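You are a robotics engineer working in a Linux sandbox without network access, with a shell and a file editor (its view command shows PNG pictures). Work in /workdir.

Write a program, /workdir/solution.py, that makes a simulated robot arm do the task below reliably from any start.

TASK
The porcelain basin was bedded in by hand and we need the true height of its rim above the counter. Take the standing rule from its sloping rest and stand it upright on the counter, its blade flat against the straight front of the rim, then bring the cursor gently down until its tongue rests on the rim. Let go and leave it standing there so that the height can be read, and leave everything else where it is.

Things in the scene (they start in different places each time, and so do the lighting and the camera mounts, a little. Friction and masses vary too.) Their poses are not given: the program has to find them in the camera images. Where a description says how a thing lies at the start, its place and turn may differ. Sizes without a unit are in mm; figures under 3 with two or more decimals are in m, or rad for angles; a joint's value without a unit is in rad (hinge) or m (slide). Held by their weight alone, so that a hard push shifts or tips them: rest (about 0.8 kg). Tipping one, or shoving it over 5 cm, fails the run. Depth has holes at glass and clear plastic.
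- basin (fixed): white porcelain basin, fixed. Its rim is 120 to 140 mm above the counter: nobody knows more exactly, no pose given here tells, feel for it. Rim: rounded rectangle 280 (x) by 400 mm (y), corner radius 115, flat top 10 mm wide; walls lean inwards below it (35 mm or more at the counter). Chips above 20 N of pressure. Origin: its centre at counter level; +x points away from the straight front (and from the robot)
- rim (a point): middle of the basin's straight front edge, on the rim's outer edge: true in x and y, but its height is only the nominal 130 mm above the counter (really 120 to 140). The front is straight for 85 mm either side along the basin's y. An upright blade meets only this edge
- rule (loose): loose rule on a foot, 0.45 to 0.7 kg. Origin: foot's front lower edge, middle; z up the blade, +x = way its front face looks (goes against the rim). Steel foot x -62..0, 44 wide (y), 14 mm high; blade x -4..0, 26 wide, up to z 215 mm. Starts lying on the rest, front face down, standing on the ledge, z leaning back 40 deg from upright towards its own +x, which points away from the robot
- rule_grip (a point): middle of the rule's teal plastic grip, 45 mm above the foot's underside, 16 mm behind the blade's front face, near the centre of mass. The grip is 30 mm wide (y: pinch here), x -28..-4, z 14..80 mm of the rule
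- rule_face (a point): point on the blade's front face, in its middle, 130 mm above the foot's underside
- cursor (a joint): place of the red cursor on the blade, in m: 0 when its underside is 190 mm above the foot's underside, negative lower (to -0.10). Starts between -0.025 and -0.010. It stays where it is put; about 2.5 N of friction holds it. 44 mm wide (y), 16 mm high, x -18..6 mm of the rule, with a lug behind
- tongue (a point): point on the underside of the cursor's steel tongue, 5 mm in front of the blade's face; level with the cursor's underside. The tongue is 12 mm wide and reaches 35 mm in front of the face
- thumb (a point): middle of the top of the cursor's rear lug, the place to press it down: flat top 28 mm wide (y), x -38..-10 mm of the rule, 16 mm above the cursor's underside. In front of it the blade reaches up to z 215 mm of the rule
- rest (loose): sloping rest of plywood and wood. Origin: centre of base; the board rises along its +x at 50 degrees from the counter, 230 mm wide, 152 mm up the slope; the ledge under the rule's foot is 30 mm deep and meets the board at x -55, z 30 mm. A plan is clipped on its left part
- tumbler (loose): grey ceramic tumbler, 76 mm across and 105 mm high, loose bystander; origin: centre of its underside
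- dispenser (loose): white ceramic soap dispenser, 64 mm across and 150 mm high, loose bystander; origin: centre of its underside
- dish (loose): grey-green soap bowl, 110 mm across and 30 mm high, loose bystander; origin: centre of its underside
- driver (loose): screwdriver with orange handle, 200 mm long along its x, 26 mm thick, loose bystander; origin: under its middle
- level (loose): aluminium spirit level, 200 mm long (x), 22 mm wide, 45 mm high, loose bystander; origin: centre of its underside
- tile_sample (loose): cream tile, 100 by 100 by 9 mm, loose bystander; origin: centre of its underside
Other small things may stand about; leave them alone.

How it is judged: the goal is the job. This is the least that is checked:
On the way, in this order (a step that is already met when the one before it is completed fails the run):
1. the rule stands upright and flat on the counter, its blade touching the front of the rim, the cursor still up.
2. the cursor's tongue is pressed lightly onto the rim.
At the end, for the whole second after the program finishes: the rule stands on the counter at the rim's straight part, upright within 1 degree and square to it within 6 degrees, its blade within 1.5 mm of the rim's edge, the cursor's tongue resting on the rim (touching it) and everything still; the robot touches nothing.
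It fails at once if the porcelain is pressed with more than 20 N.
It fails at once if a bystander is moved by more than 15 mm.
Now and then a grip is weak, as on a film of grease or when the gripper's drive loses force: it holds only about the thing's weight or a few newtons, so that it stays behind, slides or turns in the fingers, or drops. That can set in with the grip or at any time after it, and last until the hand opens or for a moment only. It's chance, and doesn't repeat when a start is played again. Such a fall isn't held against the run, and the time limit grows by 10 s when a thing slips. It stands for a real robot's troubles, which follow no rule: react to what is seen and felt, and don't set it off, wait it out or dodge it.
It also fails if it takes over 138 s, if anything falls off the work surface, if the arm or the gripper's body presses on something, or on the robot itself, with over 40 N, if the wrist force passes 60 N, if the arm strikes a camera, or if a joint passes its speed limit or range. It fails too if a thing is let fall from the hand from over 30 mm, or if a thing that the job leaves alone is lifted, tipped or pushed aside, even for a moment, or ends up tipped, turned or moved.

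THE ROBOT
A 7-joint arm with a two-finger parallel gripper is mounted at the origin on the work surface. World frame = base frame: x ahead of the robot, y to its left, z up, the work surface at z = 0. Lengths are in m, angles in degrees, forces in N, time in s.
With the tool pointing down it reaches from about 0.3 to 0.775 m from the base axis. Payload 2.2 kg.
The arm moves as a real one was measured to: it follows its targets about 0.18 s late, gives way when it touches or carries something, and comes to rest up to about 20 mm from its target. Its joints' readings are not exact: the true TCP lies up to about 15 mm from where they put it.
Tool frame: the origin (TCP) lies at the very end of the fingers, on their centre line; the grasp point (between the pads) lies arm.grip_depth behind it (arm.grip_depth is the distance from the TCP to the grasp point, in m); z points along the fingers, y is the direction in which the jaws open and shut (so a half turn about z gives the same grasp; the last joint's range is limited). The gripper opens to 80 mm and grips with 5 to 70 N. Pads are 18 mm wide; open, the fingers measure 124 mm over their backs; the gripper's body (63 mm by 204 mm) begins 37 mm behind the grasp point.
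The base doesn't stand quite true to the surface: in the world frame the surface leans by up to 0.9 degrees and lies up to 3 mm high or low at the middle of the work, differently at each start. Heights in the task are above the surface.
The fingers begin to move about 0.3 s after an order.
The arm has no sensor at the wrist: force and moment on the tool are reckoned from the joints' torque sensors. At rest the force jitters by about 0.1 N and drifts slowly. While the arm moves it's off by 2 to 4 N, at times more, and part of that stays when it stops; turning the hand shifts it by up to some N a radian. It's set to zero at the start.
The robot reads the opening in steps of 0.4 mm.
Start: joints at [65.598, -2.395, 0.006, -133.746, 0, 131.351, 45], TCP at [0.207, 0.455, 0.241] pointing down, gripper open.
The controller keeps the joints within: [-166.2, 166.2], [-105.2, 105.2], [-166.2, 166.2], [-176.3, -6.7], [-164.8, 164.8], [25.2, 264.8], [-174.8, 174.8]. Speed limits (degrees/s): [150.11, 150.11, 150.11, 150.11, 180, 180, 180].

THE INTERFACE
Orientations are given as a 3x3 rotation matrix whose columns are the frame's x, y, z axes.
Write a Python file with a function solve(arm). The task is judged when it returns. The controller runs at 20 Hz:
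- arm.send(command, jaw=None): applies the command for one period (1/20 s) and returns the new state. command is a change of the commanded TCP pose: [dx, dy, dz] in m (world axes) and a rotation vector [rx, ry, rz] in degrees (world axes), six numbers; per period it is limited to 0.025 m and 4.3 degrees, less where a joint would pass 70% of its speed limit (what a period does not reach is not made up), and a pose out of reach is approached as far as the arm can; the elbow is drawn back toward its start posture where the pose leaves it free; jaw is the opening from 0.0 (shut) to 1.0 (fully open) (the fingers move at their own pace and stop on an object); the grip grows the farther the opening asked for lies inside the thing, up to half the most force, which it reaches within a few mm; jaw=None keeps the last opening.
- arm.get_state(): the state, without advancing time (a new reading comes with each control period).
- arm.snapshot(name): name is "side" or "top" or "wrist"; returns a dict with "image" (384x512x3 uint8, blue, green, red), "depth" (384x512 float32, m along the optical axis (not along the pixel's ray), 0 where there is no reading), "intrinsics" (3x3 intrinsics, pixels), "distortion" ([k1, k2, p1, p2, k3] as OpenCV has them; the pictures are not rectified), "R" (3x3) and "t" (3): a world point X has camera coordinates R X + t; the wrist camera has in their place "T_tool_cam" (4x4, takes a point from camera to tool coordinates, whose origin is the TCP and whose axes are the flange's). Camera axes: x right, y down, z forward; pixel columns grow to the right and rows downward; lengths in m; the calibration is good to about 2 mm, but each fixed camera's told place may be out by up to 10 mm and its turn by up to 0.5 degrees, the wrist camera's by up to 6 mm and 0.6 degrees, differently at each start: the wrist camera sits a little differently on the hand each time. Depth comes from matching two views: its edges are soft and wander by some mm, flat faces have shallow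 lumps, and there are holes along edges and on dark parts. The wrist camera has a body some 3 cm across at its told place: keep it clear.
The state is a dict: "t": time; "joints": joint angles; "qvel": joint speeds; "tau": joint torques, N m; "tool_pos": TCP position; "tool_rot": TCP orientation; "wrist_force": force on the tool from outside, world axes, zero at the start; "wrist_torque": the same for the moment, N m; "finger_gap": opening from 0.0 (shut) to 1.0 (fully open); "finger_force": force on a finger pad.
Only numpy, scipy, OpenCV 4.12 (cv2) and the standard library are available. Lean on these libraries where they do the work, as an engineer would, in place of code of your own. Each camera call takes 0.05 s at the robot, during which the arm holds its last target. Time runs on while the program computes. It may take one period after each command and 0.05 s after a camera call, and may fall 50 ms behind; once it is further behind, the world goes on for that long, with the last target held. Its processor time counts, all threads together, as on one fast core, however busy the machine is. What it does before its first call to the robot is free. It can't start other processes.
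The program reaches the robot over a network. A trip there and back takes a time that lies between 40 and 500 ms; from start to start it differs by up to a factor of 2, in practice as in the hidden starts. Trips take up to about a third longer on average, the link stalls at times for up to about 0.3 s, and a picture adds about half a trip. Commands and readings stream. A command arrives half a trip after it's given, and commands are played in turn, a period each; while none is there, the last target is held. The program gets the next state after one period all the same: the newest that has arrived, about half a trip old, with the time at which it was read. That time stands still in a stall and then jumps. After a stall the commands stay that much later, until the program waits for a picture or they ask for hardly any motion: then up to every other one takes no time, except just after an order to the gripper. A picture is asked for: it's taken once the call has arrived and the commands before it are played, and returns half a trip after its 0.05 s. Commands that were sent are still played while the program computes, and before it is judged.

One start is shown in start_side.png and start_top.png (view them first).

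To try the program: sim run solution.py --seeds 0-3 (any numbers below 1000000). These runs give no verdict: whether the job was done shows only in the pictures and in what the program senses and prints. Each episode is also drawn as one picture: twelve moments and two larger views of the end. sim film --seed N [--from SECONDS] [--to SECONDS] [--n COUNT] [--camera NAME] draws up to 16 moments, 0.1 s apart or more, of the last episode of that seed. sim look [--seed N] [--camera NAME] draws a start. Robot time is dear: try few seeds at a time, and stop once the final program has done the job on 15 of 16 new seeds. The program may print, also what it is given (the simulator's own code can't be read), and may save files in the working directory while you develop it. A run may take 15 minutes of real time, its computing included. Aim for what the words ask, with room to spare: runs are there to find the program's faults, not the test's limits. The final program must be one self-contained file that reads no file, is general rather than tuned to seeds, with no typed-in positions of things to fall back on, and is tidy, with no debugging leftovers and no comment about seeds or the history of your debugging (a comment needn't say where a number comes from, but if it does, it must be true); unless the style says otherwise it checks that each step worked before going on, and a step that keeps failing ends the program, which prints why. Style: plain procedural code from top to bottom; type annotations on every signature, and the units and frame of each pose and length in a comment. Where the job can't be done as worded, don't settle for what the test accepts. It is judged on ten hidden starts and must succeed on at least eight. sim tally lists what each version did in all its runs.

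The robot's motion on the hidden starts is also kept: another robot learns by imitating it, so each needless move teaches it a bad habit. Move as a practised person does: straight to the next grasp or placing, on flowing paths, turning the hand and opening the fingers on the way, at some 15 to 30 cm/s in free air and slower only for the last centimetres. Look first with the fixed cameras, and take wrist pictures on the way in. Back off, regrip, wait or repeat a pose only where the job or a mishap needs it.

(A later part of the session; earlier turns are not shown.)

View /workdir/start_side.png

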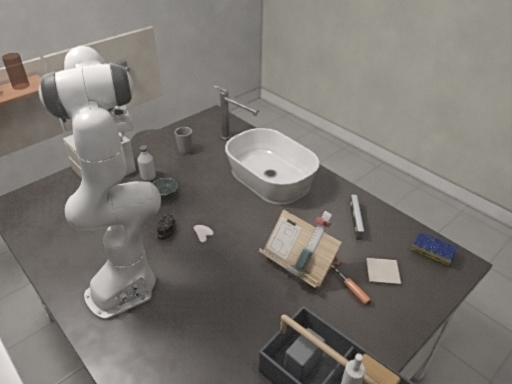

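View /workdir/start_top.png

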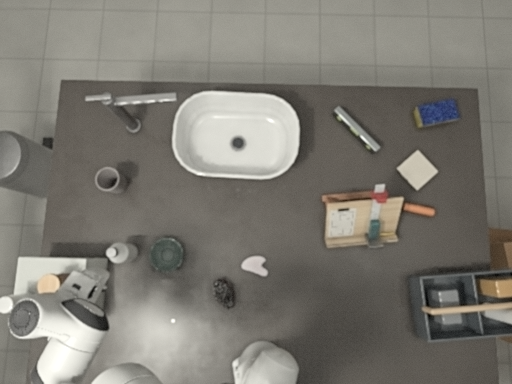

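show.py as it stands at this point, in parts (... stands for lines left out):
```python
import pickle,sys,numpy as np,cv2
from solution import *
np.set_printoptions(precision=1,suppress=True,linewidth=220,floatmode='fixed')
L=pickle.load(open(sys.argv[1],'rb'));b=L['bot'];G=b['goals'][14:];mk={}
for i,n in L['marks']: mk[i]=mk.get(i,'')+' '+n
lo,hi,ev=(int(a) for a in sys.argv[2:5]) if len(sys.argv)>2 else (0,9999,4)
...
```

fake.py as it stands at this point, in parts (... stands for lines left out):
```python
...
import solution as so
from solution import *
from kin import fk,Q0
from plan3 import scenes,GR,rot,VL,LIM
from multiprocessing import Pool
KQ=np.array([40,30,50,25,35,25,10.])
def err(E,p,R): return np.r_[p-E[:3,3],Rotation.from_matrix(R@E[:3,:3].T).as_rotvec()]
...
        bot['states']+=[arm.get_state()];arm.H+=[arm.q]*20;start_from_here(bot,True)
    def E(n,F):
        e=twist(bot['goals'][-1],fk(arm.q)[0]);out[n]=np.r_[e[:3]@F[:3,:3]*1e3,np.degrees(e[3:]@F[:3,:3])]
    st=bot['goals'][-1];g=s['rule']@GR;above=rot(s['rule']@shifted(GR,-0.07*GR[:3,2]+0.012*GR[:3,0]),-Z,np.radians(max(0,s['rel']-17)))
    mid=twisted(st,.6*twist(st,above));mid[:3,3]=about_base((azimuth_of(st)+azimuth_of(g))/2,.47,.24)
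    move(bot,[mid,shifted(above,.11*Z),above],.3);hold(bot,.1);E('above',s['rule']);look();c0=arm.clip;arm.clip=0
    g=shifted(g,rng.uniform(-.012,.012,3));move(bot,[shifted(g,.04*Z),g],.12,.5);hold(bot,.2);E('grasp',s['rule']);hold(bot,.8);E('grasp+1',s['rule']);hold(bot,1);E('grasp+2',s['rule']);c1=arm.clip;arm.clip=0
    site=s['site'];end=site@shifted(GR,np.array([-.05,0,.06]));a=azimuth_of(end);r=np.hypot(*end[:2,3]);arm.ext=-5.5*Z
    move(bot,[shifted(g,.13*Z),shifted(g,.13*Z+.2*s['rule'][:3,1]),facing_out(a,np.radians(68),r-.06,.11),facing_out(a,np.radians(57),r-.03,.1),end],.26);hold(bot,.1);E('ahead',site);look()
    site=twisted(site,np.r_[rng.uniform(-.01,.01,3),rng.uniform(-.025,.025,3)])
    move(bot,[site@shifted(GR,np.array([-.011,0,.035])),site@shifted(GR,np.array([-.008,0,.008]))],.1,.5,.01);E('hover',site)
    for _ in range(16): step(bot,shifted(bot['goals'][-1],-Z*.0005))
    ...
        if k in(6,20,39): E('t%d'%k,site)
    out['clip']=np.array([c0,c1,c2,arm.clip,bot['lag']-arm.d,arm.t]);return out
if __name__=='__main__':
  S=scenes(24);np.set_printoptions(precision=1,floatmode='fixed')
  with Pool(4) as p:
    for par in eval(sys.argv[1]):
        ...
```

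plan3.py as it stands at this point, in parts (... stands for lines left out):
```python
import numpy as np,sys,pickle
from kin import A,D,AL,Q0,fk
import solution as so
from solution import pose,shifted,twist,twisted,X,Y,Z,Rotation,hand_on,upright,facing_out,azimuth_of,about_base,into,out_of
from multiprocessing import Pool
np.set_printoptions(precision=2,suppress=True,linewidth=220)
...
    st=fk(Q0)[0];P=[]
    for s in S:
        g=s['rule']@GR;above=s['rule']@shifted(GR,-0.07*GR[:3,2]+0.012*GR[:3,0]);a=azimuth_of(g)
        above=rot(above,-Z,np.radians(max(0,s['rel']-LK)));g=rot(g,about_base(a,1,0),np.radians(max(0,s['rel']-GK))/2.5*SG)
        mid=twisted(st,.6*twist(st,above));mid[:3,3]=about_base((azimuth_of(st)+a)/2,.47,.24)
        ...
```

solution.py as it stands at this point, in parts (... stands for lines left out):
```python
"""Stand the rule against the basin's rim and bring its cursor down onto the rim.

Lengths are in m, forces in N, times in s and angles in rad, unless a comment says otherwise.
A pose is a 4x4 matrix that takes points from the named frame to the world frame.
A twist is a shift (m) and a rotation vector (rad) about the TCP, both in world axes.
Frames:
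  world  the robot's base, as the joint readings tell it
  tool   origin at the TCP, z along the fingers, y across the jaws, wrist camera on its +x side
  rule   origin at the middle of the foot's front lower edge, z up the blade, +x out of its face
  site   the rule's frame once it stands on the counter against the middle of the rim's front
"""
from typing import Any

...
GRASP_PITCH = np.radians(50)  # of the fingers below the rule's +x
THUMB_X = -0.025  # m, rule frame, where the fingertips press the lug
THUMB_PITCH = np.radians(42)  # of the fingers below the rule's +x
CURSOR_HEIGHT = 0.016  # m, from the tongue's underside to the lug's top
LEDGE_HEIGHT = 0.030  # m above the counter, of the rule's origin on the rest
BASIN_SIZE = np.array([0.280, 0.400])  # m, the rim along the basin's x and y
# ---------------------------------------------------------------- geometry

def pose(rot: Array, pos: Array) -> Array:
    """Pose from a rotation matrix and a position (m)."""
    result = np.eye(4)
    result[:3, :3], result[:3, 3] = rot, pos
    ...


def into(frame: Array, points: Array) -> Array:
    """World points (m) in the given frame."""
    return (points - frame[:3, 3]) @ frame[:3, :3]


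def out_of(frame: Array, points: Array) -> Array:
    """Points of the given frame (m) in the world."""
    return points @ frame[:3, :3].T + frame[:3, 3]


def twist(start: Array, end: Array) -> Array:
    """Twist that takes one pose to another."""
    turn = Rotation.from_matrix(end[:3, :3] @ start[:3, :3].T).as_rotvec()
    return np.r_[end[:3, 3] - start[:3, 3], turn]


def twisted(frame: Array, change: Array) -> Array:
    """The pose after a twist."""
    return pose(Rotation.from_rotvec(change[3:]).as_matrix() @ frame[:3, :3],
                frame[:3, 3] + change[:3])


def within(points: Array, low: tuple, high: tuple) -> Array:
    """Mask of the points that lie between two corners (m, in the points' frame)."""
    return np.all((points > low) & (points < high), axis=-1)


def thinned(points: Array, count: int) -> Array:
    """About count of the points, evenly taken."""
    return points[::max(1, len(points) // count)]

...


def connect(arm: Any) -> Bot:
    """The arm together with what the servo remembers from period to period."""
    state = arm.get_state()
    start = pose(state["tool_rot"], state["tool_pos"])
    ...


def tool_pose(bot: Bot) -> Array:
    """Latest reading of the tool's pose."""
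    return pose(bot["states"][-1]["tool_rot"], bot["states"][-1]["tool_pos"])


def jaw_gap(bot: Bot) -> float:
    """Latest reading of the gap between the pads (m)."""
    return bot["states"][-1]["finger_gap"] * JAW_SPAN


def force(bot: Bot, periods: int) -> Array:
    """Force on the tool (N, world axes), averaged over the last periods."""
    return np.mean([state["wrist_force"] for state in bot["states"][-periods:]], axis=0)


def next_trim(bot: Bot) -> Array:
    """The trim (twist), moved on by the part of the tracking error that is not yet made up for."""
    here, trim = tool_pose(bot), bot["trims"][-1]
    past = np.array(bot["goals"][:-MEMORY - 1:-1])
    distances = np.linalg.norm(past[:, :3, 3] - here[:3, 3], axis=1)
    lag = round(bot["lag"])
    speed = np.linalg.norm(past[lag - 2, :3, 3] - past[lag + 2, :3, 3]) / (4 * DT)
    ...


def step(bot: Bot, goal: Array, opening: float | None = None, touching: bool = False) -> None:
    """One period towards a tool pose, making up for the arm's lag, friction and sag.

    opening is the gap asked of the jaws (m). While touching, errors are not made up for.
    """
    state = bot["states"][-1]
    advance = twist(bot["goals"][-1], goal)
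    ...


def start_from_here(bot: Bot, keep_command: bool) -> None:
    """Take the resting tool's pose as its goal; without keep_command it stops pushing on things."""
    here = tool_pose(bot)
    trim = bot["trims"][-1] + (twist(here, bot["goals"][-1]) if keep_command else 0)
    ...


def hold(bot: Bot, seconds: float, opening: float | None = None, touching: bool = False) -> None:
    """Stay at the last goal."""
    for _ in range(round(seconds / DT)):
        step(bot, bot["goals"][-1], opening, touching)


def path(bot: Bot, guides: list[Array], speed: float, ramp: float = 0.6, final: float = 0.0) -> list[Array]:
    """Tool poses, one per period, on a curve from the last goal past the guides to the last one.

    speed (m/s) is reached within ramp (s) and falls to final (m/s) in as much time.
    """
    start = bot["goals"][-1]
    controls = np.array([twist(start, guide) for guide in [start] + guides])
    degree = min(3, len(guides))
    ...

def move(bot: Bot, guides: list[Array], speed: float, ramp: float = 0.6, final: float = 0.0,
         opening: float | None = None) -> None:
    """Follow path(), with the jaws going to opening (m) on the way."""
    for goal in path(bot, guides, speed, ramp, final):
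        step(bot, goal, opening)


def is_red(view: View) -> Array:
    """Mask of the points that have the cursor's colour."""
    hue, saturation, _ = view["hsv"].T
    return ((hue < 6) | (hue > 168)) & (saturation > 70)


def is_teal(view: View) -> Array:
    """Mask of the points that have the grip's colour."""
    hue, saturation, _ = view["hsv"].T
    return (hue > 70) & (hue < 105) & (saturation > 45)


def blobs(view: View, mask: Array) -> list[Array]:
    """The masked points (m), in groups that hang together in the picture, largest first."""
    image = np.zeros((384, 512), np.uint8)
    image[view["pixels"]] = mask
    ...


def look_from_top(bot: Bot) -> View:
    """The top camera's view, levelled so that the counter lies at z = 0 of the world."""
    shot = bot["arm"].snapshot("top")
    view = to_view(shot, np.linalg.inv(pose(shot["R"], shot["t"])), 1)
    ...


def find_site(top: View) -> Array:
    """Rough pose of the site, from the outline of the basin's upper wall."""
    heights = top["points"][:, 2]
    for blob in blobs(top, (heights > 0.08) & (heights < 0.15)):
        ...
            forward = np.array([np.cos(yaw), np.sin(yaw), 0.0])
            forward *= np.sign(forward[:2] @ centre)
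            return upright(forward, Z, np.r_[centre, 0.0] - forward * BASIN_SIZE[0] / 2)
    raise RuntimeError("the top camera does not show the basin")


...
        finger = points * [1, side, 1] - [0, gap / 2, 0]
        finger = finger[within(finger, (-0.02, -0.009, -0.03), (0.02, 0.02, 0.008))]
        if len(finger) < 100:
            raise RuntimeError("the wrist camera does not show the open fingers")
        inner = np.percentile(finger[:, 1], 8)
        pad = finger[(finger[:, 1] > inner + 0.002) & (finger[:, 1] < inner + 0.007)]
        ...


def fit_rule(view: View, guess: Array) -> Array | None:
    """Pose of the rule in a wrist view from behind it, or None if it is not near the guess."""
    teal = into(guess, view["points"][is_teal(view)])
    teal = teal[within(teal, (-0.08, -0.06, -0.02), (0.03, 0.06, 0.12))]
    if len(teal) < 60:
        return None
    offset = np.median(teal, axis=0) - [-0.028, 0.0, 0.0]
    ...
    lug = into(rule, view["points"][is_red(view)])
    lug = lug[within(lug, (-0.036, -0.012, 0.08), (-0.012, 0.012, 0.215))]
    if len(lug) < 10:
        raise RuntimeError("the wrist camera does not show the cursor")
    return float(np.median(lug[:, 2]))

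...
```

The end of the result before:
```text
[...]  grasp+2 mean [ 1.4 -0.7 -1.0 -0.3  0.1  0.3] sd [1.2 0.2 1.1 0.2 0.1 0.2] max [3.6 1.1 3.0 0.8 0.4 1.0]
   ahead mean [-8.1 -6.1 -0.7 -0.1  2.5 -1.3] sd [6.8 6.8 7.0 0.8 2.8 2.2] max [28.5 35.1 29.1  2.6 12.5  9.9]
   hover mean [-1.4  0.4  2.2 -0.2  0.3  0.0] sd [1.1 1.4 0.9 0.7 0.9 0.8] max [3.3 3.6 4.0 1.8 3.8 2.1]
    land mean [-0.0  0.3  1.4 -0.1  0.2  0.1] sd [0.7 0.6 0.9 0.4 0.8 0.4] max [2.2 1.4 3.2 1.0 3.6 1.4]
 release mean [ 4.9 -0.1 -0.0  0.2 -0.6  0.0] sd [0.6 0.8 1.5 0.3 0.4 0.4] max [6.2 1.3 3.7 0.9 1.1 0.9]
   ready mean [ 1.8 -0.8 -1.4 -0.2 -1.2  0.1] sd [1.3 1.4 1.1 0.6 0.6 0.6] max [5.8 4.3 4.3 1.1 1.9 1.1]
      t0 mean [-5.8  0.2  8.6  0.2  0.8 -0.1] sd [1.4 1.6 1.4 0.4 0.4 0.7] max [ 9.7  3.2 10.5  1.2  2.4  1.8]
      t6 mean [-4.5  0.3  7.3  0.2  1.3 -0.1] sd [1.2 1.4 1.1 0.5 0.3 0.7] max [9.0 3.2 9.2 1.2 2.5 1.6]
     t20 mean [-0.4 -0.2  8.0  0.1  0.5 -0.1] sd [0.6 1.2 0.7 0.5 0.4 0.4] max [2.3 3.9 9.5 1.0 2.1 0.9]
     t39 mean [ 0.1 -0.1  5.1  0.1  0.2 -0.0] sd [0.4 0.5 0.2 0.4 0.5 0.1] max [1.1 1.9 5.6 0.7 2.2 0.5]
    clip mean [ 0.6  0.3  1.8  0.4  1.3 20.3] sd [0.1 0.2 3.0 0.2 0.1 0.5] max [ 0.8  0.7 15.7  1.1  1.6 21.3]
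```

```bash
cd /workdir; cat > plan5.py <<'E'
from plan3 import *
import plan3
S=plan3.S=scenes(64);plan3.LK=17;plan3.GK=99;approach(S)
rng=np.random.default_rng(5)
for s in S: s['off']=np.r_[rng.uniform(-.012,.012,3),rng.uniform(-.02,.02,3)]
def clear(s,P):
    pts=np.array([out_of(T@np.linalg.inv(GR),RP) for T in P]);far=np.array([np.linalg.norm(T[:3,3]-P[0][:3,3])>.06 for T in P]);pts=pts[far].reshape(-1,3)
    l=into(s['rule'],pts);flat=into(upright(s['rule'][:3,2],Z,s['rule'][:3,3]),pts)
    dr=np.max([-l[:,0]-.004,abs(l[:,1]-.03)-.12,pts[:,2]-.15,flat[:,0]-.14],0)
    dl=np.max([abs(l[:,1]-.03)-.12,pts[:,2]-.055,-flat[:,0]-.03],0);l=into(s['site'],pts)
    d=np.maximum(abs(l[:,:2]-[.14,0])-[.025,.085],0);db=np.hypot(np.maximum(np.linalg.norm(d,axis=1)-.115,0),np.maximum(l[:,2]-.14,0))
    return min(dr.min(),dl.min()),db.min(),pts[:,2].min()
def carry(s,x):
    h,d2,z2,p2,f3,r3,z3,p3=x;g=s['g'];end=s['site']@shifted(GR,np.array([-.045,0,.05]));a=azimuth_of(end);r=np.hypot(*end[:2,3])
    c2=shifted(g,z2*Z+d2*s['rule'][:3,1]);c2=twisted(c2,np.r_[0,0,0,p2*twist(g,end)[3:]]);a=a*f3+(1-f3)*azimuth_of(c2)
    return path(g,[shifted(g,h*Z),c2,facing_out(a,np.radians(p3),r+r3,z3),end],.25)
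def ev(x,full=False):
    P=[carry(s,x) for s in S];C=np.array([clear(s,p) for s,p in zip(S,P)]);T=np.mean([len(p) for p in P])/20
    P=[p+[p[-1]]*3+path(p[-1],[s['site']@GR],.1) for s,p in zip(S,P)];P=[[twisted(t,s['off']*min(1,i/20)) for i,t in enumerate(p)] for s,p in zip(S,P)]
    Q=brun(np.array([s['q'] for s in S]),P,np.array([s['w'] for s in S]));d=abs(np.diff(Q,axis=1))
    tr=np.degrees(d[:,:,[0,2,4,6]].sum((1,2)));sp=(d/VL).max((1,2))
    cost=tr.mean()+.3*tr.max()+300*np.maximum(sp-.5,0).mean()+100*max(sp.max()-.7,0)+1e4*np.maximum([.022,.038,.038]-C.min(0),0).sum()+60*T
    if full: print(np.round(x,3).tolist(),'travel',tr.mean(),tr.max(),'speed',sp.mean(),np.sort(sp)[-4:],'q5',np.degrees(abs(Q[:,:,4]).max()),'clear',C.min(0)*1000,'T',T)
    return cost
if __name__=='__main__':
  if len(sys.argv)>1:
    for x in eval(sys.argv[1]): ev(x,True)
  else:
    m=np.array([.12,.2,.11,.1,.9,-.03,.09,65]);sd=np.array([.025,.04,.025,.15,.15,.02,.02,8])
    with Pool(4) as p:
        for it in range(18):
            Xs=m+sd*rng.standard_normal((40,8));c=np.array(p.map(ev,Xs));e=Xs[np.argsort(c)[:7]];m=e.mean(0);sd=.65*sd+.45*e.std(0)
            if it%6==5: print(ev(m,True))
E
OMP_NUM_THREADS=1 timeout 3000 python3 plan5.py
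```

```text
[0.191, 0.231, 0.117, -0.211, 1.167, -0.037, 0.064, 72.946] travel 199.5643583386036 394.44789391510204 speed 0.6114252141940278 [1.17 1.2  1.23 1.59] q5 38.038096639091805 clear [22.31 36.62 40.21] T 3.7296875
690.3491328869202
[0.225, 0.231, 0.109, -0.046, 1.19, -0.039, 0.06, 73.045] travel 195.61089441084297 391.95094350052676 speed 0.6071191126776216 [1.14 1.17 1.21 1.58] q5 37.817469974601266 clear [21.82 39.21 38.5 ] T 3.7625
673.4959375707729
[0.121, 0.24, 0.127, -0.3, 1.043, -0.057, 0.057, 70.554] travel 191.85587215882288 367.66056587119084 speed 0.600033837291367 [1.12 1.15 1.18 1.54] q5 35.97919766431086 clear [25.27 38.11 37.65] T 3.53203125
644.8201076372084
```

```bash
cd /workdir; cat > prof.py <<'E'
import pickle,numpy as np,sys
from solution import *
np.set_printoptions(precision=1,suppress=True,linewidth=200)
def prof(P,fwd,tip):
    c=fit_counter(P);g=upright(fwd,c[:3,2],out_of(c,into(c,tip)*[1,1,0]));Q=into(g,P);Q=Q[(abs(Q[:,1])<.05)&(Q[:,0]<.16)&(Q[:,0]>-.02)]
    H=np.percentile(Q[Q[:,2]>.1,2],90);top=Q[Q[:,2]>H-.003];H=np.median(top[:,2]);x0=np.median(top[:,0]);Q=Q[Q[:,0]<x0+.05]
    w=Q[(Q[:,2]>H-.06)&(Q[:,2]<H-.008)&(Q[:,0]<x0+.02)];sk,ln,e=fit_plane(np.c_[w[:,1],w[:,2]-H,w[:,0]],(1,.004,.002))
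    print('H %.1f lean %.3f'%(H*1e3,ln),np.array([np.median((Q[:,0]-sk*Q[:,1]-e)[abs(Q[:,2]-z)<.0015]) for z in (.008,.015,.025,.035,.04,.045,.055,.07,.09,.11,H-.005)])*1e3)
for k in (0,1):
    for p in pickle.load(open(f'data/p1_{k}.pkl','rb'))[1][4:6]:
        T=pose(p['state']['tool_rot'],p['state']['tool_pos']);prof(to_view(p,T@p['T_tool_cam'],1)['points'],T[:3,2],T[:3,3]+.02*T[:3,2])
E
python3 prof.py
```

```text
H 125.9 lean -0.225 [ nan  nan  nan 22.1 20.6 19.4 16.8 12.8  8.   3.6  1.2]
H 125.6 lean -0.221 [33.  29.9 25.5 21.5 20.1 18.9 16.3 12.5  7.8  3.5  1.2]
H 121.0 lean -0.129 [ nan  nan  nan 12.5 11.6 10.7  9.2  6.6  4.   1.5  0.8]
H 121.7 lean -0.124 [19.4 17.7 14.6 12.  11.2 10.4  8.9  6.5  3.7  1.5  0.7]
numpy/_core/fromnumeric.py:3860: RuntimeWarning: Mean of empty slice.
  return _methods._mean(a, axis=axis, dtype=dtype,
numpy/_core/_methods.py:144: RuntimeWarning: invalid value encountered in scalar divide
  ret = ret.dtype.type(ret / rcount)
```

```bash
cd /workdir; cat > solution.py <<'E'
"""Stand the rule against the basin's rim and bring its cursor down onto the rim.

Lengths are in m, forces in N, times in s and angles in rad, unless a comment says otherwise.
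A pose is a 4x4 matrix that takes points from the named frame to the world frame.
A twist is a shift (m) and a rotation vector (rad) about the pose's origin, both in world axes.
Frames:
  world  the robot's base, as the joint readings tell it
  tool   origin at the TCP, z along the fingers, y across the jaws, wrist camera on its +x side
  rule   origin at the middle of the foot's front lower edge, z up the blade, +x out of its face
  site   the rule's frame once it stands on the counter against the rim's straight front
"""
from typing import Any

import cv2
import numpy as np
from scipy.interpolate import BSpline
from scipy.ndimage import maximum_filter1d, uniform_filter1d
from scipy.optimize import least_squares
from scipy.spatial.transform import Rotation

Array = np.ndarray
Bot = dict[str, Any]  # the arm and the servo's memory, see connect()
View = dict[str, Any]  # a picture as coloured points, see to_view()

DT = 0.05  # s, control period
X, Y, Z = np.eye(3)

# The arm: modified Denavit-Hartenberg table, and what its controller does with the joints.
DH_A = (0.0, 0.0, 0.0, 0.0825, -0.0825, 0.0, 0.088)  # m
DH_D = (0.333, 0.0, 0.316, 0.0, 0.384, 0.0, 0.0)  # m
DH_ALPHA = np.radians([0, -90, 90, 90, -90, 90, 90])
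JOINT_STEP = np.radians([150] * 4 + [180] * 3) * 0.7 * DT  # rad, the most a joint is sent per period
ELBOW_PULL = 0.04 * np.array([0, 0, 1, 0, 1, 0, 0])  # share of a joint's angle drawn back per period
LAST_JOINT_LIMIT = np.radians(174.8)
# Springs and friction of the servo, on one common scale; only their ratios (rad, m) matter.
JOINT_STIFFNESS = np.diag([40.0, 30.0, 50.0, 25.0, 35.0, 25.0, 10.0])
TOOL_STIFFNESS = np.diag([180.0, 180.0, 180.0, 4.0, 4.0, 4.0])
JOINT_FRICTION = np.array([0.5, 0.68, 0.28, 0.58, 0.4, 0.41, 0.2])
REVERSAL = np.radians(0.1)  # turn of a joint over which its friction is taken to change sides
LEAD = 0.05  # s, by which commands run ahead of the goal
MEMORY = 28  # periods, more than the longest delay between a command and its reading
TURN_ARM = 0.4  # m of path that a radian of turn counts as

# The hand (m).
JAW_SPAN = 0.080  # full opening
JAW_CLEAR = 0.058  # opening that clears the grip
PAD_HALF_WIDTH = 0.00875  # along tool x
PAD_LENGTH = 0.0185  # along tool z, back from the TCP

# The rule (m, rule frame): lower and upper corners of its foot, grip and blade.
RULE_BOXES = np.array([[[-0.062, -0.022, 0.000], [0.000, 0.022, 0.014]],
                       [[-0.028, -0.015, 0.014], [-0.004, 0.015, 0.080]],
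                       [[-0.004, -0.013, 0.014], [0.000, 0.013, 0.215]]])
GRIP_WIDTH = 0.030  # m
GRASP_POINT = np.array([-0.018, 0.0, 0.049])  # m, rule frame, just above the centre of mass
GRASP_PITCH = np.radians(50)  # of the fingers below the rule's +x
THUMB_X = -0.025  # m, rule frame, where the fingertips press the lug
THUMB_PITCH = np.radians(42)  # of the fingers below the rule's +x
CURSOR_HEIGHT = 0.016  # m, from the tongue's underside to the lug's top
LEDGE_HEIGHT = 0.030  # m above the counter, of the rule's origin on the rest

# The basin (m).
BASIN_SIZE = np.array([0.280, 0.400])  # the rim along the basin's x and y
NOMINAL_RIM = 0.130  # height above the counter
WALL_SHAPE = ([0.0, 0.3, 1.0], [0.0365, 0.0205, 0.0])  # share of that height, inset behind the rim's edge

ATTEMPTS = 4  # for each step


# ---------------------------------------------------------------- geometry

def pose(rot: Array, pos: Array) -> Array:
    """Pose from a rotation matrix and a position (m)."""
    result = np.eye(4)
    result[:3, :3], result[:3, 3] = rot, pos
    return result


def shifted(frame: Array, shift: Array | list[float]) -> Array:
    """The pose moved by a shift (m, along the axes that the pose is given in)."""
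    return pose(frame[:3, :3], frame[:3, 3] + shift)


def upright(forward: Array, up: Array, pos: Array) -> Array:
    """Pose at pos (m) with its z along up and its x as near to forward as can be."""
    z = up / np.linalg.norm(up)
    y = np.cross(z, forward)
    y /= np.linalg.norm(y)
    return pose(np.column_stack([np.cross(y, z), y, z]), pos)


def into(frame: Array, points: Array) -> Array:
    """World points (m) in the given frame."""
    return (points - frame[:3, 3]) @ frame[:3, :3]


def out_of(frame: Array, points: Array) -> Array:
    """Points of the given frame (m) in the world."""
    return points @ frame[:3, :3].T + frame[:3, 3]


def twist(start: Array, end: Array) -> Array:
    """Twist that takes one pose to another."""
    turn = Rotation.from_matrix(end[:3, :3] @ start[:3, :3].T).as_rotvec()
    return np.r_[end[:3, 3] - start[:3, 3], turn]


def twisted(frame: Array, change: Array) -> Array:
    """The pose after a twist."""
    return pose(Rotation.from_rotvec(change[3:]).as_matrix() @ frame[:3, :3], frame[:3, 3] + change[:3])


def hand_on(point: Array, pitch: float, tool_point: Array) -> Array:
    """Tool pose in a frame, with tool_point (m, tool frame) on point (m, that frame).

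    The fingers point along the frame's +x, pitch below it, with the camera underneath.
    """
    axes = Rotation.from_euler("y", pitch + np.pi / 2).as_matrix()
    return pose(axes, point - axes @ tool_point)


def azimuth_of(vector: Array) -> float:
    """Angle of a world vector about the base axis."""
    return float(np.arctan2(vector[1], vector[0]))


def facing_out(azimuth: float, radius: float, height: float, pitch: float) -> Array:
    """Tool pose at a radius and height (m) from the base, pointing outwards and pitch down."""
    swing = pose(Rotation.from_euler("z", azimuth).as_matrix(), np.zeros(3))
    return swing @ hand_on(np.array([radius, 0.0, height]), pitch, np.zeros(3))


def within(points: Array, low: tuple, high: tuple) -> Array:
    """Mask of the points that lie between two corners (m, in the points' frame)."""
    return np.all((points > low) & (points < high), axis=-1)


def thinned(points: Array, count: int) -> Array:
    """About count of the points, evenly taken."""
    return points[::max(1, len(points) // count)]


def fit_plane(points: Array, bands: tuple) -> Array:
    """(a, b, c) of z = a x + b y + c (m, the points' frame), fitted within ever narrower bands (m)."""
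    design = np.c_[points[:, :2], np.ones(len(points))]
    plane = np.array([0.0, 0.0, np.median(points[:, 2])])
    for band in bands:
        near = np.abs(design @ plane - points[:, 2]) < band
        plane = np.linalg.lstsq(design[near], points[near, 2], rcond=None)[0]
    return plane


# ---------------------------------------------------------------- moving

def jacobian(joints: Array, tcp: Array) -> Array:
    """Twist of the tool (its TCP at tcp: m, world) per radian of each joint (joints in rad)."""
    frame, columns = np.eye(4), []
    for a, d, alpha, angle in zip(DH_A, DH_D, DH_ALPHA, joints):
        ca, sa, c, s = np.cos(alpha), np.sin(alpha), np.cos(angle), np.sin(angle)
        frame = frame @ np.array([[c, -s, 0, a], [s * ca, c * ca, -sa, -d * sa],
                                  [s * sa, c * sa, ca, d * ca], [0, 0, 0, 1]])
        columns.append(frame[:3, 2:])
    axes, origins = np.array(columns).transpose(2, 0, 1)
    return np.vstack([np.cross(axes, tcp - origins).T, axes.T])


def joint_turns(jac: Array, change: Array) -> Array:
    """Least turns of the joints (rad) that give the tool a small twist."""
    return jac.T @ np.linalg.solve(jac @ jac.T + 1e-5 * np.eye(6), change)


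def connect(arm: Any) -> Bot:
    """The arm together with what the servo remembers from period to period."""
    state = arm.get_state()
    start = pose(state["tool_rot"], state["tool_pos"])
    return {"arm": arm,
            "states": [state],  # every reading so far
            "command": start,  # tool pose last sent
            "goals": [start] * MEMORY,  # tool poses wanted, one per period
            "trims": [np.zeros(6)] * MEMORY,  # twists added against sag, one per period
            "sliding": np.zeros(7),  # the way each joint last turned, -1 to 1
            "lag": 12.0,  # periods from a goal to the reading that shows it
            "mount": None}  # error of the wrist camera's told place (m, tool frame)


def tool_pose(bot: Bot) -> Array:
    """Latest reading of the tool's pose."""
    return pose(bot["states"][-1]["tool_rot"], bot["states"][-1]["tool_pos"])


def jaw_gap(bot: Bot) -> float:
    """Latest reading of the gap between the pads (m)."""
    return bot["states"][-1]["finger_gap"] * JAW_SPAN


def force(bot: Bot, periods: int) -> Array:
    """Force on the tool (N, world axes), averaged over the last periods."""
    return np.mean([state["wrist_force"] for state in bot["states"][-periods:]], axis=0)


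def speed_along(bot: Bot, direction: Array) -> float:
    """Speed of the TCP (m/s) along a world direction, over the last third of a second read."""
    now = bot["states"][-1]
    then = next(state for state in reversed(bot["states"]) if state["t"] < now["t"] - 0.3)
    return float((now["tool_pos"] - then["tool_pos"]) @ direction / (now["t"] - then["t"]))


def next_trim(bot: Bot) -> Array:
    """The trim (twist), moved on by the part of the tracking error that is not yet made up for.

    Readings come late, so they are compared with earlier goals; fast moves show how much earlier.
    """
    here, trim, lag = tool_pose(bot), bot["trims"][-1], round(bot["lag"])
    past = np.array(bot["goals"][:-MEMORY - 1:-1])
    distances = np.linalg.norm(past[:, :3, 3] - here[:3, 3], axis=1)
    speed = np.linalg.norm(past[lag - 2, :3, 3] - past[lag + 2, :3, 3]) / (4 * DT)
    if speed > 0.15:
        bot["lag"] = np.clip(0.8 * bot["lag"] + 0.2 * np.argmin(distances), 3, MEMORY - 5)
    shown = past[lag - 2 + np.argmin(distances[lag - 2:lag + 3])]
    error = twist(here, shown) - (trim - bot["trims"][-lag - 3])
    return trim + error * 0.12 / (1 + (speed / 0.04) ** 2)


def step(bot: Bot, goal: Array, opening: float | None = None, touching: bool = False) -> None:
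    """One period towards a tool pose, making up for the arm's lag, friction and sag.

    opening is the gap asked of the jaws (m). While touching, errors are not made up for.
    """
    state = bot["states"][-1]
    advance = twist(bot["goals"][-1], goal)
    trim = bot["trims"][-1] if touching else next_trim(bot)
    jac = jacobian(np.radians(state["joints"]), state["tool_pos"])
    turns = joint_turns(jac, advance + 0.5 * (trim - bot["trims"][-1]))
    bot["sliding"] = np.clip(bot["sliding"] + np.clip(turns / REVERSAL, -0.25, 0.25), -1, 1)
    drag = jac @ np.linalg.solve(JOINT_STIFFNESS + jac.T @ TOOL_STIFFNESS @ jac, JOINT_FRICTION * bot["sliding"])
    command = twisted(goal, trim + drag + advance * LEAD / DT)
    change = twist(bot["command"], command)
    jaw = None if opening is None else opening / JAW_SPAN
    bot["states"].append(bot["arm"].send(np.r_[change[:3], np.degrees(change[3:])], jaw))
    bot["goals"].append(goal)
    bot["trims"].append(trim)
    bot["command"] = command


def start_from_here(bot: Bot, keep_command: bool) -> None:
    """Take the resting tool's pose as its goal; without keep_command it stops pushing on things."""
    here = tool_pose(bot)
    trim = bot["trims"][-1] + (twist(here, bot["goals"][-1]) if keep_command else 0.0)
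    bot["goals"] += [here] * MEMORY
    bot["trims"] += [trim] * MEMORY


def hold(bot: Bot, seconds: float, opening: float | None = None, touching: bool = False) -> None:
    """Stay at the last goal."""
    for _ in range(round(seconds / DT)):
        step(bot, bot["goals"][-1], opening, touching)


def joint_load(bot: Bot, goals: list[Array]) -> Array:
    """For each step between the tool poses, the share of its speed that the busiest joint needs."""
    joints, loads = np.radians(bot["states"][-1]["joints"]), []
    for before, after in zip(goals, goals[1:]):
        jac, change, pull = jacobian(joints, before[:3, 3]), twist(before, after), -ELBOW_PULL * joints
        turns = pull + joint_turns(jac, change - jac @ pull)
        if abs(joints[6] + turns[6]) > LAST_JOINT_LIMIT:
            turns = np.r_[joint_turns(jac[:, :6], change), 0.0]
        joints = joints + turns
        loads.append(np.abs(turns / JOINT_STEP).max())
    return np.array(loads)


def path(bot: Bot, guides: list[Array], speed: float, ramp: float = 0.6, final: float = 0.0) -> list[Array]:
    """Tool poses, one per period, on a curve from the last goal past the guides to the last one.

    speed (m/s) is reached within ramp (s) and falls to final (m/s) in as much time. It is eased
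    where a joint could not keep up, since the controller drops what a period does not reach.
    """
    start = bot["goals"][-1]
    controls = np.array([twist(start, guide) for guide in [start] + guides])
    degree = min(3, len(guides))
    curve = BSpline(np.r_[[0] * degree, np.linspace(0, 1, len(controls) - degree + 1), [1] * degree], controls, degree)
    grid = np.linspace(0, 1, 200)
    pieces = np.diff(curve(grid), axis=0) * np.repeat([1, TURN_ARM], 3)
    length = np.r_[0, np.cumsum(np.linalg.norm(pieces, axis=1))]
    times = np.arange(DT / 2, length[-1] / speed + ramp, DT)
    rise, fall = np.sin(np.clip([times, times[::-1]], 0, ramp) / ramp * np.pi / 2) ** 2
    done = np.r_[0, np.cumsum(np.minimum(rise, fall + (1 - fall) * final / speed))]
    places = np.interp(done / done[-1] * length[-1], length, grid)
    loads = joint_load(bot, [twisted(start, change) for change in curve(places)])
    periods = np.r_[0, np.cumsum(uniform_filter1d(maximum_filter1d(np.clip(loads / 0.7, 1, 4), 9), 7))]
    places = np.interp(np.linspace(0, periods[-1], round(periods[-1]) + 1)[1:], periods, places)
    return [twisted(start, change) for change in curve(places)]


def move(bot: Bot, guides: list[Array], speed: float, ramp: float = 0.6, final: float = 0.0,
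         opening: float | None = None) -> None:
    """Follow path(), with the jaws going to opening (m) on the way."""
    for goal in path(bot, guides, speed, ramp, final):
        step(bot, goal, opening)


# ---------------------------------------------------------------- seeing

def to_view(shot: dict, camera: Array, stride: int) -> View:
    """Points (m, in the frame that the camera's pose is given in), pixels and HSV colours of a picture."""
    depth = shot["depth"]
    window = np.ones((3, 3), np.uint8)
    spread = cv2.dilate(depth, window) + cv2.dilate(np.where(depth > 0, -depth, -9), window)
    rows, cols = np.nonzero(((depth > 0) & (spread < 0.04 * depth))[::stride, ::stride])
    rows, cols = rows * stride, cols * stride
    rays = cv2.undistortPoints(np.c_[cols, rows].astype(np.float32)[:, None],
                               shot["intrinsics"], shot["distortion"])[:, 0]
    points = np.c_[rays, np.ones(len(rays))] * depth[rows, cols, None]
    return {"points": out_of(camera, points), "pixels": (rows, cols),
            "hsv": cv2.cvtColor(shot["image"], cv2.COLOR_BGR2HSV)[rows, cols]}


def is_red(view: View) -> Array:
    """Mask of the points that have the cursor's colour."""
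    hue, saturation, _ = view["hsv"].T
    return ((hue < 6) | (hue > 168)) & (saturation > 70)


def is_teal(view: View) -> Array:
    """Mask of the points that have the grip's colour."""
    hue, saturation, _ = view["hsv"].T
    return (hue > 70) & (hue < 105) & (saturation > 45)


def blobs(view: View, mask: Array) -> list[Array]:
    """The masked points (m), in groups that hang together in the picture, largest first."""
    image = np.zeros(np.max(view["pixels"], axis=1) + 1, np.uint8)
    image[view["pixels"]] = mask
    labels = cv2.connectedComponents(cv2.dilate(image, np.ones((3, 3), np.uint8)))[1]
    labels, points = labels[view["pixels"]][mask], view["points"][mask]
    sizes = np.bincount(labels)
    return [points[labels == label] for label in np.argsort(-sizes) if sizes[label] >= 8]


def fit_counter(points: Array) -> Array:
    """Pose of the counter under the base, from points (m, world) of which most low ones show it."""
    low = points[np.abs(points[:, 2]) < 0.035]
    if len(low) < 500:
        raise RuntimeError("the counter is not in view")
    a, b, c = fit_plane(thinned(low, 3000), (0.02, 0.008, 0.005, 0.003, 0.003))
    return upright(X, np.array([-a, -b, 1.0]), c * Z)


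def look_from_top(bot: Bot) -> View:
    """The top camera's view, levelled so that the counter lies at z = 0 of the world."""
    shot = bot["arm"].snapshot("top")
    view = to_view(shot, np.linalg.inv(pose(shot["R"], shot["t"])), 1)
    view["points"] = into(fit_counter(view["points"]), view["points"])
    return view


def find_site(top: View) -> Array:
    """Rough pose of the site, from the outline of the basin's upper wall."""
    heights = top["points"][:, 2]
    for blob in blobs(top, (heights > 0.08) & (heights < 0.15)):
        centre, size, angle = cv2.minAreaRect(blob[:, :2].astype(np.float32))
        if np.abs(np.sort(size) - BASIN_SIZE).max() < 0.03:
            yaw = np.radians(angle + (90 if size[0] > size[1] else 0))
            forward = np.array([np.cos(yaw), np.sin(yaw), 0.0])
            forward *= np.sign(forward[:2] @ centre)
            return upright(forward, Z, np.r_[centre, 0.0] - forward * BASIN_SIZE[0] / 2)
    raise RuntimeError("the top camera does not show the basin")


def find_rule_on_rest(top: View) -> Array | None:
    """Rough pose of the rule from its red cursor and the board below that, or None."""
    points = top["points"]
    for blob in blobs(top, is_red(top) & (points[:, 2] > 0.14) & (points[:, 2] < 0.22)):
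        cursor = np.median(blob, axis=0)
        board = points[within(points - [*cursor[:2], 0], (-0.12, -0.12, 0.055), (0.12, 0.12, 0.135))]
        if len(board) < 300:
            continue
        a, b, c = fit_plane(board, (1.0, 0.03, 0.015, 0.008, 0.006))
        slope, below = np.hypot(a, b), a * cursor[0] + b * cursor[1] + c
        if abs(np.degrees(np.arctan(slope)) - 50) < 8 and 0 < cursor[2] - below < 0.07:
            uphill = np.array([a, b]) / slope
            foot = cursor[:2] - uphill * (below - LEDGE_HEIGHT) / slope
            return upright(-Z, np.r_[uphill, slope], np.r_[foot, LEDGE_HEIGHT])
    return None


def mount_error(points: Array, gap: float) -> Array:
    """Shift (m, tool frame) by which the wrist camera's points (m, tool frame) misplace the pads."""
    shifts = []
    for side in (-1, 1):
        finger = points * [1, side, 1] - [0, gap / 2, 0]
        finger = finger[within(finger, (-0.02, -0.009, -0.03), (0.02, 0.02, 0.008))]
        if len(finger) < 100:
            raise RuntimeError("the wrist camera does not show the open fingers")
        inner = np.percentile(finger[:, 1], 8)
        pad = finger[(finger[:, 1] > inner + 0.002) & (finger[:, 1] < inner + 0.007)]
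        edge = np.median(pad[pad[:, 2] > np.percentile(pad[:, 2], 15) + 0.003, 0])
        back = np.median(pad[pad[:, 0] < edge - 0.003, 2])
        shifts.append([edge - PAD_HALF_WIDTH, inner * side, back + PAD_LENGTH])
    return np.mean(shifts, axis=0)


def look_from_wrist(bot: Bot) -> View:
    """The wrist camera's view in the world, without the hand. The first one also finds the mount."""
    hold(bot, 0.15)
    shot = bot["arm"].snapshot("wrist")
    bot["states"].append(bot["arm"].get_state())
    start_from_here(bot, keep_command=True)
    view = to_view(shot, shot["T_tool_cam"], 2)
    if bot["mount"] is None:
        bot["mount"] = mount_error(view["points"], jaw_gap(bot))
    points = view["points"] - bot["mount"]
    mirrored = np.c_[points[:, 0], np.abs(points[:, 1]) - jaw_gap(bot) / 2, points[:, 2]]
    hand = (within(mirrored, (-0.013, -0.002, -0.06), (0.013, 0.03, 0.003))
            | within(points, (-0.034, -0.11, -0.2), (0.034, 0.11, -0.043)))
    return {"points": out_of(tool_pose(bot), points[~hand]), "hsv": view["hsv"][~hand]}


def box_distance(points: Array, boxes: Array) -> Array:
    """Signed distance (m) of points from the nearest of some boxes (m, in the points' frame)."""
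    beyond = np.abs(points[:, None] - boxes.mean(axis=1)) - np.ptp(boxes, axis=1) / 2
    return (np.linalg.norm(np.maximum(beyond, 0), axis=2) + np.minimum(beyond.max(axis=2), 0)).min(axis=1)


def align(rule: Array, points: Array, boxes: Array, noise: float) -> Array:
    """The rule's pose, moved so that its boxes (m, rule frame) pass through points (m, world)."""
    local = into(rule, points) - GRASP_POINT

    def misfit(change: Array) -> Array:
        """Distances (m) after a shift (m) and a turn about the grasp point (rad), in the rule's frame."""
        moved = (local - change[:3]) @ Rotation.from_rotvec(change[3:]).as_matrix() + GRASP_POINT
        return np.r_[box_distance(moved, boxes), 0.02 * change[3:]]

    change = least_squares(misfit, np.zeros(6), loss="soft_l1", f_scale=noise,
                           x_scale=[1, 1, 1, 20, 20, 20], max_nfev=8).x
    turn = Rotation.from_rotvec(change[3:]).as_matrix()
    return rule @ pose(turn, GRASP_POINT + change[:3] - turn @ GRASP_POINT)


def fit_rule(view: View, guess: Array, rough: bool) -> Array | None:
    """Pose of the rule in a wrist view from behind it, or None if it is not near the guess.

    A rough guess is first moved onto the teal grip, which must then be in view down to the foot.
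    """
    grip = view["points"][is_teal(view)]
    grip = grip[within(into(guess, grip), (-0.08, -0.06, -0.02), (0.03, 0.06, 0.12))]
    if len(grip) < 40:
        return None
    rule = guess
    if rough:
        local = into(guess, grip)
        lowest = np.r_[np.median(local[:, :2], axis=0), np.percentile(local[:, 2], 1)]
        rule = guess @ pose(np.eye(3), lowest - [-0.028, 0.0, 0.015])
    points = view["points"][within(into(rule, view["points"]), (-0.085, -0.04, -0.02), (0.02, 0.04, 0.23))
                            & ~is_red(view)]
    for band in (0.008, 0.003, 0.002):
        local = into(rule, points)
        near = (local[:, 0] < -0.002) & (local[:, 2] > 0.004) & (box_distance(local, RULE_BOXES) < band)
        if near.sum() < 200:
            return None
        rule = align(rule, thinned(points[near], 1200), RULE_BOXES, band / 4)
    return rule if np.mean(np.abs(box_distance(into(rule, grip), RULE_BOXES)) < 0.002) > 0.7 else None


def level_site(view: View, site: Array) -> Array:
    """The site's pose, laid on the counter that a wrist view shows in front of the basin."""
    counter = fit_counter(view["points"][into(site, view["points"])[:, 0] < 0.01])
    return upright(site[:3, 0], counter[:3, 2], out_of(counter, into(counter, site[:3, 3]) * [1, 1, 0]))


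def wall_points(view: View, site: Array, rule: Array) -> Array:
    """Points (m, site frame) on the straight front of the basin, to either side of the rule."""
    points = into(site, view["points"][np.abs(into(rule, view["points"])[:, 1]) > 0.026])
    points = points[within(points, (-0.03, -0.075, 0.008), (0.065, 0.075, 0.15))]
    if len(points) < 300:
        raise RuntimeError("the wrist camera does not show the basin's front")
    return points


def fit_wall(view: View, site: Array, rule: Array, rim: float, lowest: float) -> Array:
    """The site's pose, moved under the rim's edge, by the wall from lowest up to rim (m, heights)."""
    wall = wall_points(view, site, rule)
    wall = wall[(wall[:, 2] > lowest) & (wall[:, 2] < rim - 0.008)]
    edges = wall[:, 0] - np.interp(wall[:, 2] / rim, *WALL_SHAPE)
    skew, _, edge = fit_plane(np.c_[wall[:, 1], np.zeros(len(wall)), edges], (0.01, 0.003, 0.002))
    return site @ upright(np.array([1.0, -skew, 0.0]), Z, edge * X)


def rim_height(view: View, site: Array, rule: Array) -> float:
    """Height (m, site frame) of the rim's flat top, in a wrist view from above it."""
    front = wall_points(view, site, rule)
    front = front[front[:, 0] < 0.02]
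    crest = front[front[:, 2] > np.percentile(front[:, 2], 99) - 0.003]
    return float(np.median(crest[crest[:, 0] > np.percentile(crest[:, 0], 40), 2]))


def lug_top(view: View, rule: Array) -> Array:
    """Place (m, world) of the top of the cursor's lug, where the fingertips press it."""
    red = into(rule, view["points"][is_red(view)])
    heights = red[within(red, (-0.034, -0.012, 0.08), (-0.012, 0.012, 0.215)), 2]
    if len(heights) < 10:
        raise RuntimeError("the wrist camera does not show the cursor")
    return out_of(rule, np.array([THUMB_X, 0.0, np.median(heights)]))


# ---------------------------------------------------------------- the steps

def grasp_pose(bot: Bot) -> Array:
    """Tool pose in the rule's frame that holds it by the grip."""
    return hand_on(GRASP_POINT, GRASP_PITCH, -bot["arm"].grip_depth * Z)


def thumb_pose(site: Array, point: Array) -> Array:
    """Tool pose that puts the fingertips' lower edge on a point (m, site frame)."""
    return site @ hand_on(point, THUMB_PITCH, PAD_HALF_WIDTH * X)


def viewing_pose(site: Array) -> Array:
    """Tool pose behind the standing rule's top, from which the rim, grip and cursor are in view."""
    return thumb_pose(site, np.array([-0.052, 0.0, 0.208]))


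def holding(bot: Bot) -> bool:
    """Whether the jaws are shut on something as wide as the grip."""
    return abs(jaw_gap(bot) - GRIP_WIDTH) < 0.0025


def reach_over(bot: Bot, rule: Array) -> None:
    """Bring the open hand to where it sees the rule's foot and grip, just short of the grasp."""
    start = bot["goals"][-1]
    over = rule @ grasp_pose(bot) @ pose(np.eye(3), np.array([0.012, 0.0, -0.07]))
    # The last joint is near its end here, so the rest of the turn is left for the way down.
    turned = azimuth_of(np.cross(over[:3, 1], Z)) - azimuth_of(over[:3, 3])
    over = twisted(over, np.r_[np.zeros(5), -max(0.0, turned - np.radians(17))])
    guides = [shifted(over, 0.11 * Z), over]
    azimuths = azimuth_of(start[:3, 3]), azimuth_of(over[:3, 3])
    if np.ptp(azimuths) > 0.8:
        middle = twisted(start, 0.6 * twist(start, over))
        middle[:3, 3] = facing_out(np.mean(azimuths), 0.47, 0.25, 0.0)[:3, 3]
        guides.insert(0, middle)
    move(bot, guides, 0.3, opening=JAW_SPAN)


def grip(bot: Bot, rule: Array, guides: list[Array]) -> bool:
    """Go past the guides (tool poses) to the rule's grip and shut the jaws on it."""
    grasp = rule @ grasp_pose(bot)
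    move(bot, guides + [grasp @ pose(np.eye(3), -0.04 * Z), grasp], 0.13, 0.5, opening=JAW_CLEAR)
    for _ in range(40):
        miss = np.linalg.norm(tool_pose(bot)[:3, 3] - grasp[:3, 3])
        if miss < 0.004:
            break
        hold(bot, DT)
    if miss > 0.007:
        return False
    for _ in range(50):
        hold(bot, DT, 0.0, touching=True)
        if bot["states"][-1]["finger_force"] > 20 or jaw_gap(bot) < GRIP_WIDTH + 0.001:
            break
    return holding(bot)


def carry(bot: Bot, rule: Array, site: Array) -> bool:
    """Lift the rule, take it sideways off the rest and bring it upright, low in front of the site."""
    start = bot["goals"][-1]
    end = site @ shifted(grasp_pose(bot), [-0.045, 0.0, 0.05])
    # Tipping the hand up in the arm's own plane, and low, keeps the wrist from flipping over.
    dip = facing_out(azimuth_of(end[:3, 3]), np.linalg.norm(end[:2, 3]) - 0.05, end[2, 3] - 0.03, np.radians(71))
    guides = [shifted(start, 0.13 * Z), shifted(start, 0.125 * Z + 0.24 * rule[:3, 1]), dip, end]
    for goal in path(bot, guides, 0.26):
        step(bot, goal)
        if not holding(bot):
            return False
    return True


def set_down(bot: Bot, site: Array, held: Array, guides: list[Array]) -> None:
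    """Land the rule just short of the site, slide it until its blade meets the rim, and let go.

    held is the tool's pose in the rule's frame; guides are tool poses to pass on the way.
    """
    forward, up = site[:3, 0], site[:3, 2]
    move(bot, guides + [site @ shifted(held, [-0.007, 0.0, 0.006])], 0.09, 0.5, final=0.009)
    mark("land")
    forces = []
    for _ in range(70):
        place = into(site, tool_pose(bot)[:3, 3]) - held[:3, 3]
        forces.append(force(bot, 4))
        free = np.median(forces[:10], axis=0)
        if (forces[-1] - free) @ up > (2.5 if place[2] < 0.004 else 10.0) or place[2] < -0.006:
            break
        step(bot, shifted(bot["goals"][-1], -up * 0.009 * DT), touching=place[2] < 0.003)
    mark("push")
    for _ in range(120):
        step(bot, shifted(bot["goals"][-1], forward * 0.007 * DT), touching=True)
        place = into(site, tool_pose(bot)[:3, 3]) - held[:3, 3]
        push = (free - force(bot, 4)) @ forward
        stalled = push > 4.0 and place[0] > -0.0035 and speed_along(bot, forward) < 0.001
        if stalled or push > 12.0 or place[0] > 0.007:
            break
    mark("release")
    hold(bot, 0.25, JAW_CLEAR, touching=True)
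    start_from_here(bot, keep_command=False)
    hold(bot, 0.3, touching=True)


def step_back(bot: Bot, site: Array) -> None:
    """Draw the open fingers off the grip and up behind the cursor, shutting them on the way."""
    start, end = bot["goals"][-1], viewing_pose(site)
    forward, up = site[:3, 0], site[:3, 2]
    for goal in path(bot, [shifted(start, 0.04 * up - 0.07 * forward), shifted(end, -0.03 * forward - 0.05 * up), end], 0.2):
        step(bot, goal, 0.0 if (goal[:3, 3] - start[:3, 3]) @ up > 0.075 else None)


def press_cursor(bot: Bot, site: Array, lug: Array, rim: float) -> None:
    """Press the lug (m, site frame) down until the tongue bears on the rim (m, height), and lift off."""
    up = site[:3, 2]
    lowest = np.array([lug[0] + 0.0015, lug[1], rim + CURSOR_HEIGHT])  # the slant keeps the blade on the rim
    move(bot, [thumb_pose(site, lug + 0.03 * Z), thumb_pose(site, lug + 0.004 * Z)], 0.07, 0.4, final=0.03)
    mark("slide")
    start = into(site, out_of(bot["goals"][-1], PAD_HALF_WIDTH * X))
    left, forces = start[2] - lowest[2], []  # m still to go
    for _ in range(200):
        above = into(site, out_of(tool_pose(bot), PAD_HALF_WIDTH * X))[2] - lowest[2]
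        if above > 0.003 or len(forces) < 5:
            forces.append(force(bot, 1) @ up)
        rise = force(bot, 4) @ up - np.median(forces[-10:])
        if above < 0.003 and (rise > 2.5 or left < -0.012):
            break
        left -= np.clip(left * 2.0, 0.005, 0.03) * DT
        point = lowest + (start - lowest) * left / (start[2] - lowest[2])
        step(bot, thumb_pose(site, point), touching=left < 0.004)
    mark("off")
    move(bot, [thumb_pose(site, lowest + 0.04 * Z), viewing_pose(site)], 0.15, 0.5)


def inspect(bot: Bot, site: Array) -> tuple[Array, Array | None, float, Array]:
    view = look_from_wrist(bot)
    rule = fit_rule(view, site, rough=False)
    rim = rim_height(view, site, rule)
    s0 = site
    site = fit_wall(view, site, rule, rim, rim - 0.05)
    lug = into(site, lug_top(view, rule))
    print("site", twist(s0, site)[:3] * 1e3, np.degrees(twist(s0, site)[3:]), "rim %.1f" % (rim * 1e3), "rule", into(site, out_of(rule, rim * Z)) * 1e3 - rim * 1e3 * Z, np.degrees(twist(site, rule)[3:] @ site[:3, :3]), "tongue %.2f" % ((lug[2] - CURSOR_HEIGHT - rim) * 1e3))
    return site, rule, rim, lug


def solve(arm: Any) -> None:
    bot = connect(arm)
    top = look_from_top(bot)
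    site, rough = find_site(top), find_rule_on_rest(top)
    reach_over(bot, rough)
    mark("look1")
    rule = fit_rule(look_from_wrist(bot), rough, rough=True)
    print("mount", bot["mount"] * 1e3, "rule", twist(rough, rule)[:3] * 1e3, np.degrees(twist(rough, rule)[3:]))
    site = shifted(site, (rule[2, 3] - rough[2, 3]) * Z)
    ok = grip(bot, rule, [])
    mark("carry")
    if not (ok and carry(bot, rule, site)):
        print("LOST", ok, jaw_gap(bot)); hold(bot, 2.0)
        return
    mark("look2")
    view = look_from_wrist(bot)
    r0, s0 = tool_pose(bot) @ np.linalg.inv(grasp_pose(bot)), site
    rule = fit_rule(view, r0, rough=True)
    site = fit_wall(view, level_site(view, site), rule, NOMINAL_RIM, 0.008)
    held = np.linalg.inv(rule) @ tool_pose(bot)
    bot["dbg"] = (site, held)
    print("held", twist(grasp_pose(bot), held)[:3] * 1e3, np.degrees(twist(grasp_pose(bot), held)[3:]), "site", twist(s0, site)[:3] * 1e3, np.degrees(twist(s0, site)[3:]), "at", into(site, rule[:3, 3]) * 1e3, "lag", bot["lag"])
    set_down(bot, site, held, [site @ shifted(held, [-0.01, 0.0, 0.035])])
    mark("back")
    step_back(bot, site)
    mark("look4")
    site, rule, rim, lug = inspect(bot, site)
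    press_cursor(bot, site, lug, rim)
    mark("look5")
    inspect(bot, site)
E
python3 - <<'E'
s=open('/workdir/harness.txt').read()
s=s.replace("b['trim'].copy(),b['play'].copy()","b['trims'][-1].copy(),len(b['goals'])");open('/workdir/harness.txt','w').write(s)
s=open('/workdir/show.py').read()
s=s.replace("G=b['goals'][14:]","G=[b['goals'][s[4]] for s in L['steps']]");open('/workdir/show.py','w').write(s)
s=open('/workdir/fake.py').read()
s=s.replace("from plan3 import scenes,GR,rot,VL,LIM","from plan3 import scenes,GR,rot,VL,LIM\nso.mark=lambda n:0")
a=s.index("    st=bot['goals'][-1];");b=s.index("    site=twisted(site")
s=s[:a]+"""    arm.grip_depth=.0088;so.holding=lambda b:True;reach_over(bot,s['rule']);hold(bot,.1);E('above',s['rule']);look();c0=arm.clip;arm.clip=0
    g=shifted(s['rule']@GR,rng.uniform(-.012,.012,3));move(bot,[shifted(g,.04*Z),g],.13,.5);hold(bot,.2);E('grasp',s['rule']);hold(bot,.5);hold(bot,.8,touching=True);E('grasp+1',s['rule']);c1=arm.clip;arm.clip=0
    site=s['site'];arm.ext=-5.5*Z;n0=len(arm.H);carry(bot,s['rule'],site);hold(bot,.1);E('ahead',site);Q=np.degrees(arm.H[n0:]);out['q']=np.r_[abs(Q[-1,[0,2,4]]),Q[:,3].min(),len(Q)/20,0];look()
"""+s[b:]
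open('/workdir/fake.py','w').write(s)
s=open('/workdir/plan3.py').read().replace(",about_base","");open('/workdir/plan3.py','w').write(s)
E
sed -i 's/S=scenes(24)/S=scenes(48)/' fake.py; OMP_NUM_THREADS=1 python3 fake.py "[{}]"
```

```text
{}
   above mean [-3.5  6.7 -4.1  0.2  0.1  0.0] sd [2.6 2.1 1.7 0.4 0.2 0.4] max [11.1 11.4  9.4  1.4  0.5  1.0]
   grasp mean [-0.1 -1.9  2.9  0.3 -0.1 -0.3] sd [0.8 1.1 1.1 0.3 0.1 0.2] max [1.9 3.7 5.2 1.1 0.4 0.9]
 grasp+1 mean [ 2.0 -1.5  0.2 -0.5 -0.0  0.9] sd [1.5 1.1 1.5 0.4 0.2 0.4] max [5.5 4.3 3.3 1.3 0.4 1.6]
   ahead mean [-5.7 -2.2 -3.2 -0.0  1.1 -0.7] sd [2.7 2.3 1.1 0.4 0.3 0.6] max [10.3  7.9  5.2  0.9  1.6  2.2]
       q mean [  22.6   13.6    8.6 -153.3    3.4    0.0] sd [19.4 10.4  6.4  4.6  0.3  0.0] max [ 67.3  39.6  25.7 163.5   4.2   0.0]
   hover mean [ 1.6  0.0  0.1 -0.0 -0.0 -0.0] sd [3.0 1.7 0.5 0.4 0.1 0.5] max [6.1 4.6 1.3 1.0 0.4 1.5]
    land mean [ 1.2  0.3 -0.5 -0.1 -0.1  0.2] sd [1.6 0.9 0.5 0.2 0.1 0.3] max [3.8 3.0 1.3 0.6 0.3 0.7]
 release mean [ 4.7  0.5 -0.2 -0.0 -0.9  0.2] sd [1.1 1.2 0.8 0.4 0.1 0.4] max [6.6 2.7 1.8 0.9 1.1 1.6]
   ready mean [-0.2 -0.3  4.3 -0.2 -0.4  0.0] sd [0.9 1.6 1.0 0.4 0.2 0.4] max [2.2 5.5 6.9 1.5 0.9 0.8]
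      t0 mean [-1.0  0.3  1.4  0.0  0.4  0.0] sd [1.2 1.4 0.9 0.4 0.2 0.3] max [3.3 3.8 4.0 1.0 0.7 0.7]
      t6 mean [-0.6  0.0  1.2  0.1  0.3  0.0] sd [1.0 0.9 0.8 0.4 0.2 0.2] max [2.4 2.4 2.8 0.7 0.7 0.6]
     t20 mean [ 0.7 -0.1  4.2  0.1 -0.3 -0.0] sd [1.0 0.7 0.8 0.1 0.1 0.1] max [2.1 2.1 6.3 0.4 0.4 0.3]
     t39 mean [ 0.8 -0.1  3.0  0.0 -0.1 -0.0] sd [0.9 0.7 0.4 0.1 0.0 0.0] max [3.6 2.8 3.9 0.2 0.2 0.3]
    clip mean [ 0.6  0.3  0.6  0.4 -0.1 19.5] sd [0.1 0.2 0.2 0.0 0.2 0.5] max [ 0.8  0.8  0.9  0.5  0.6 21.3]
```

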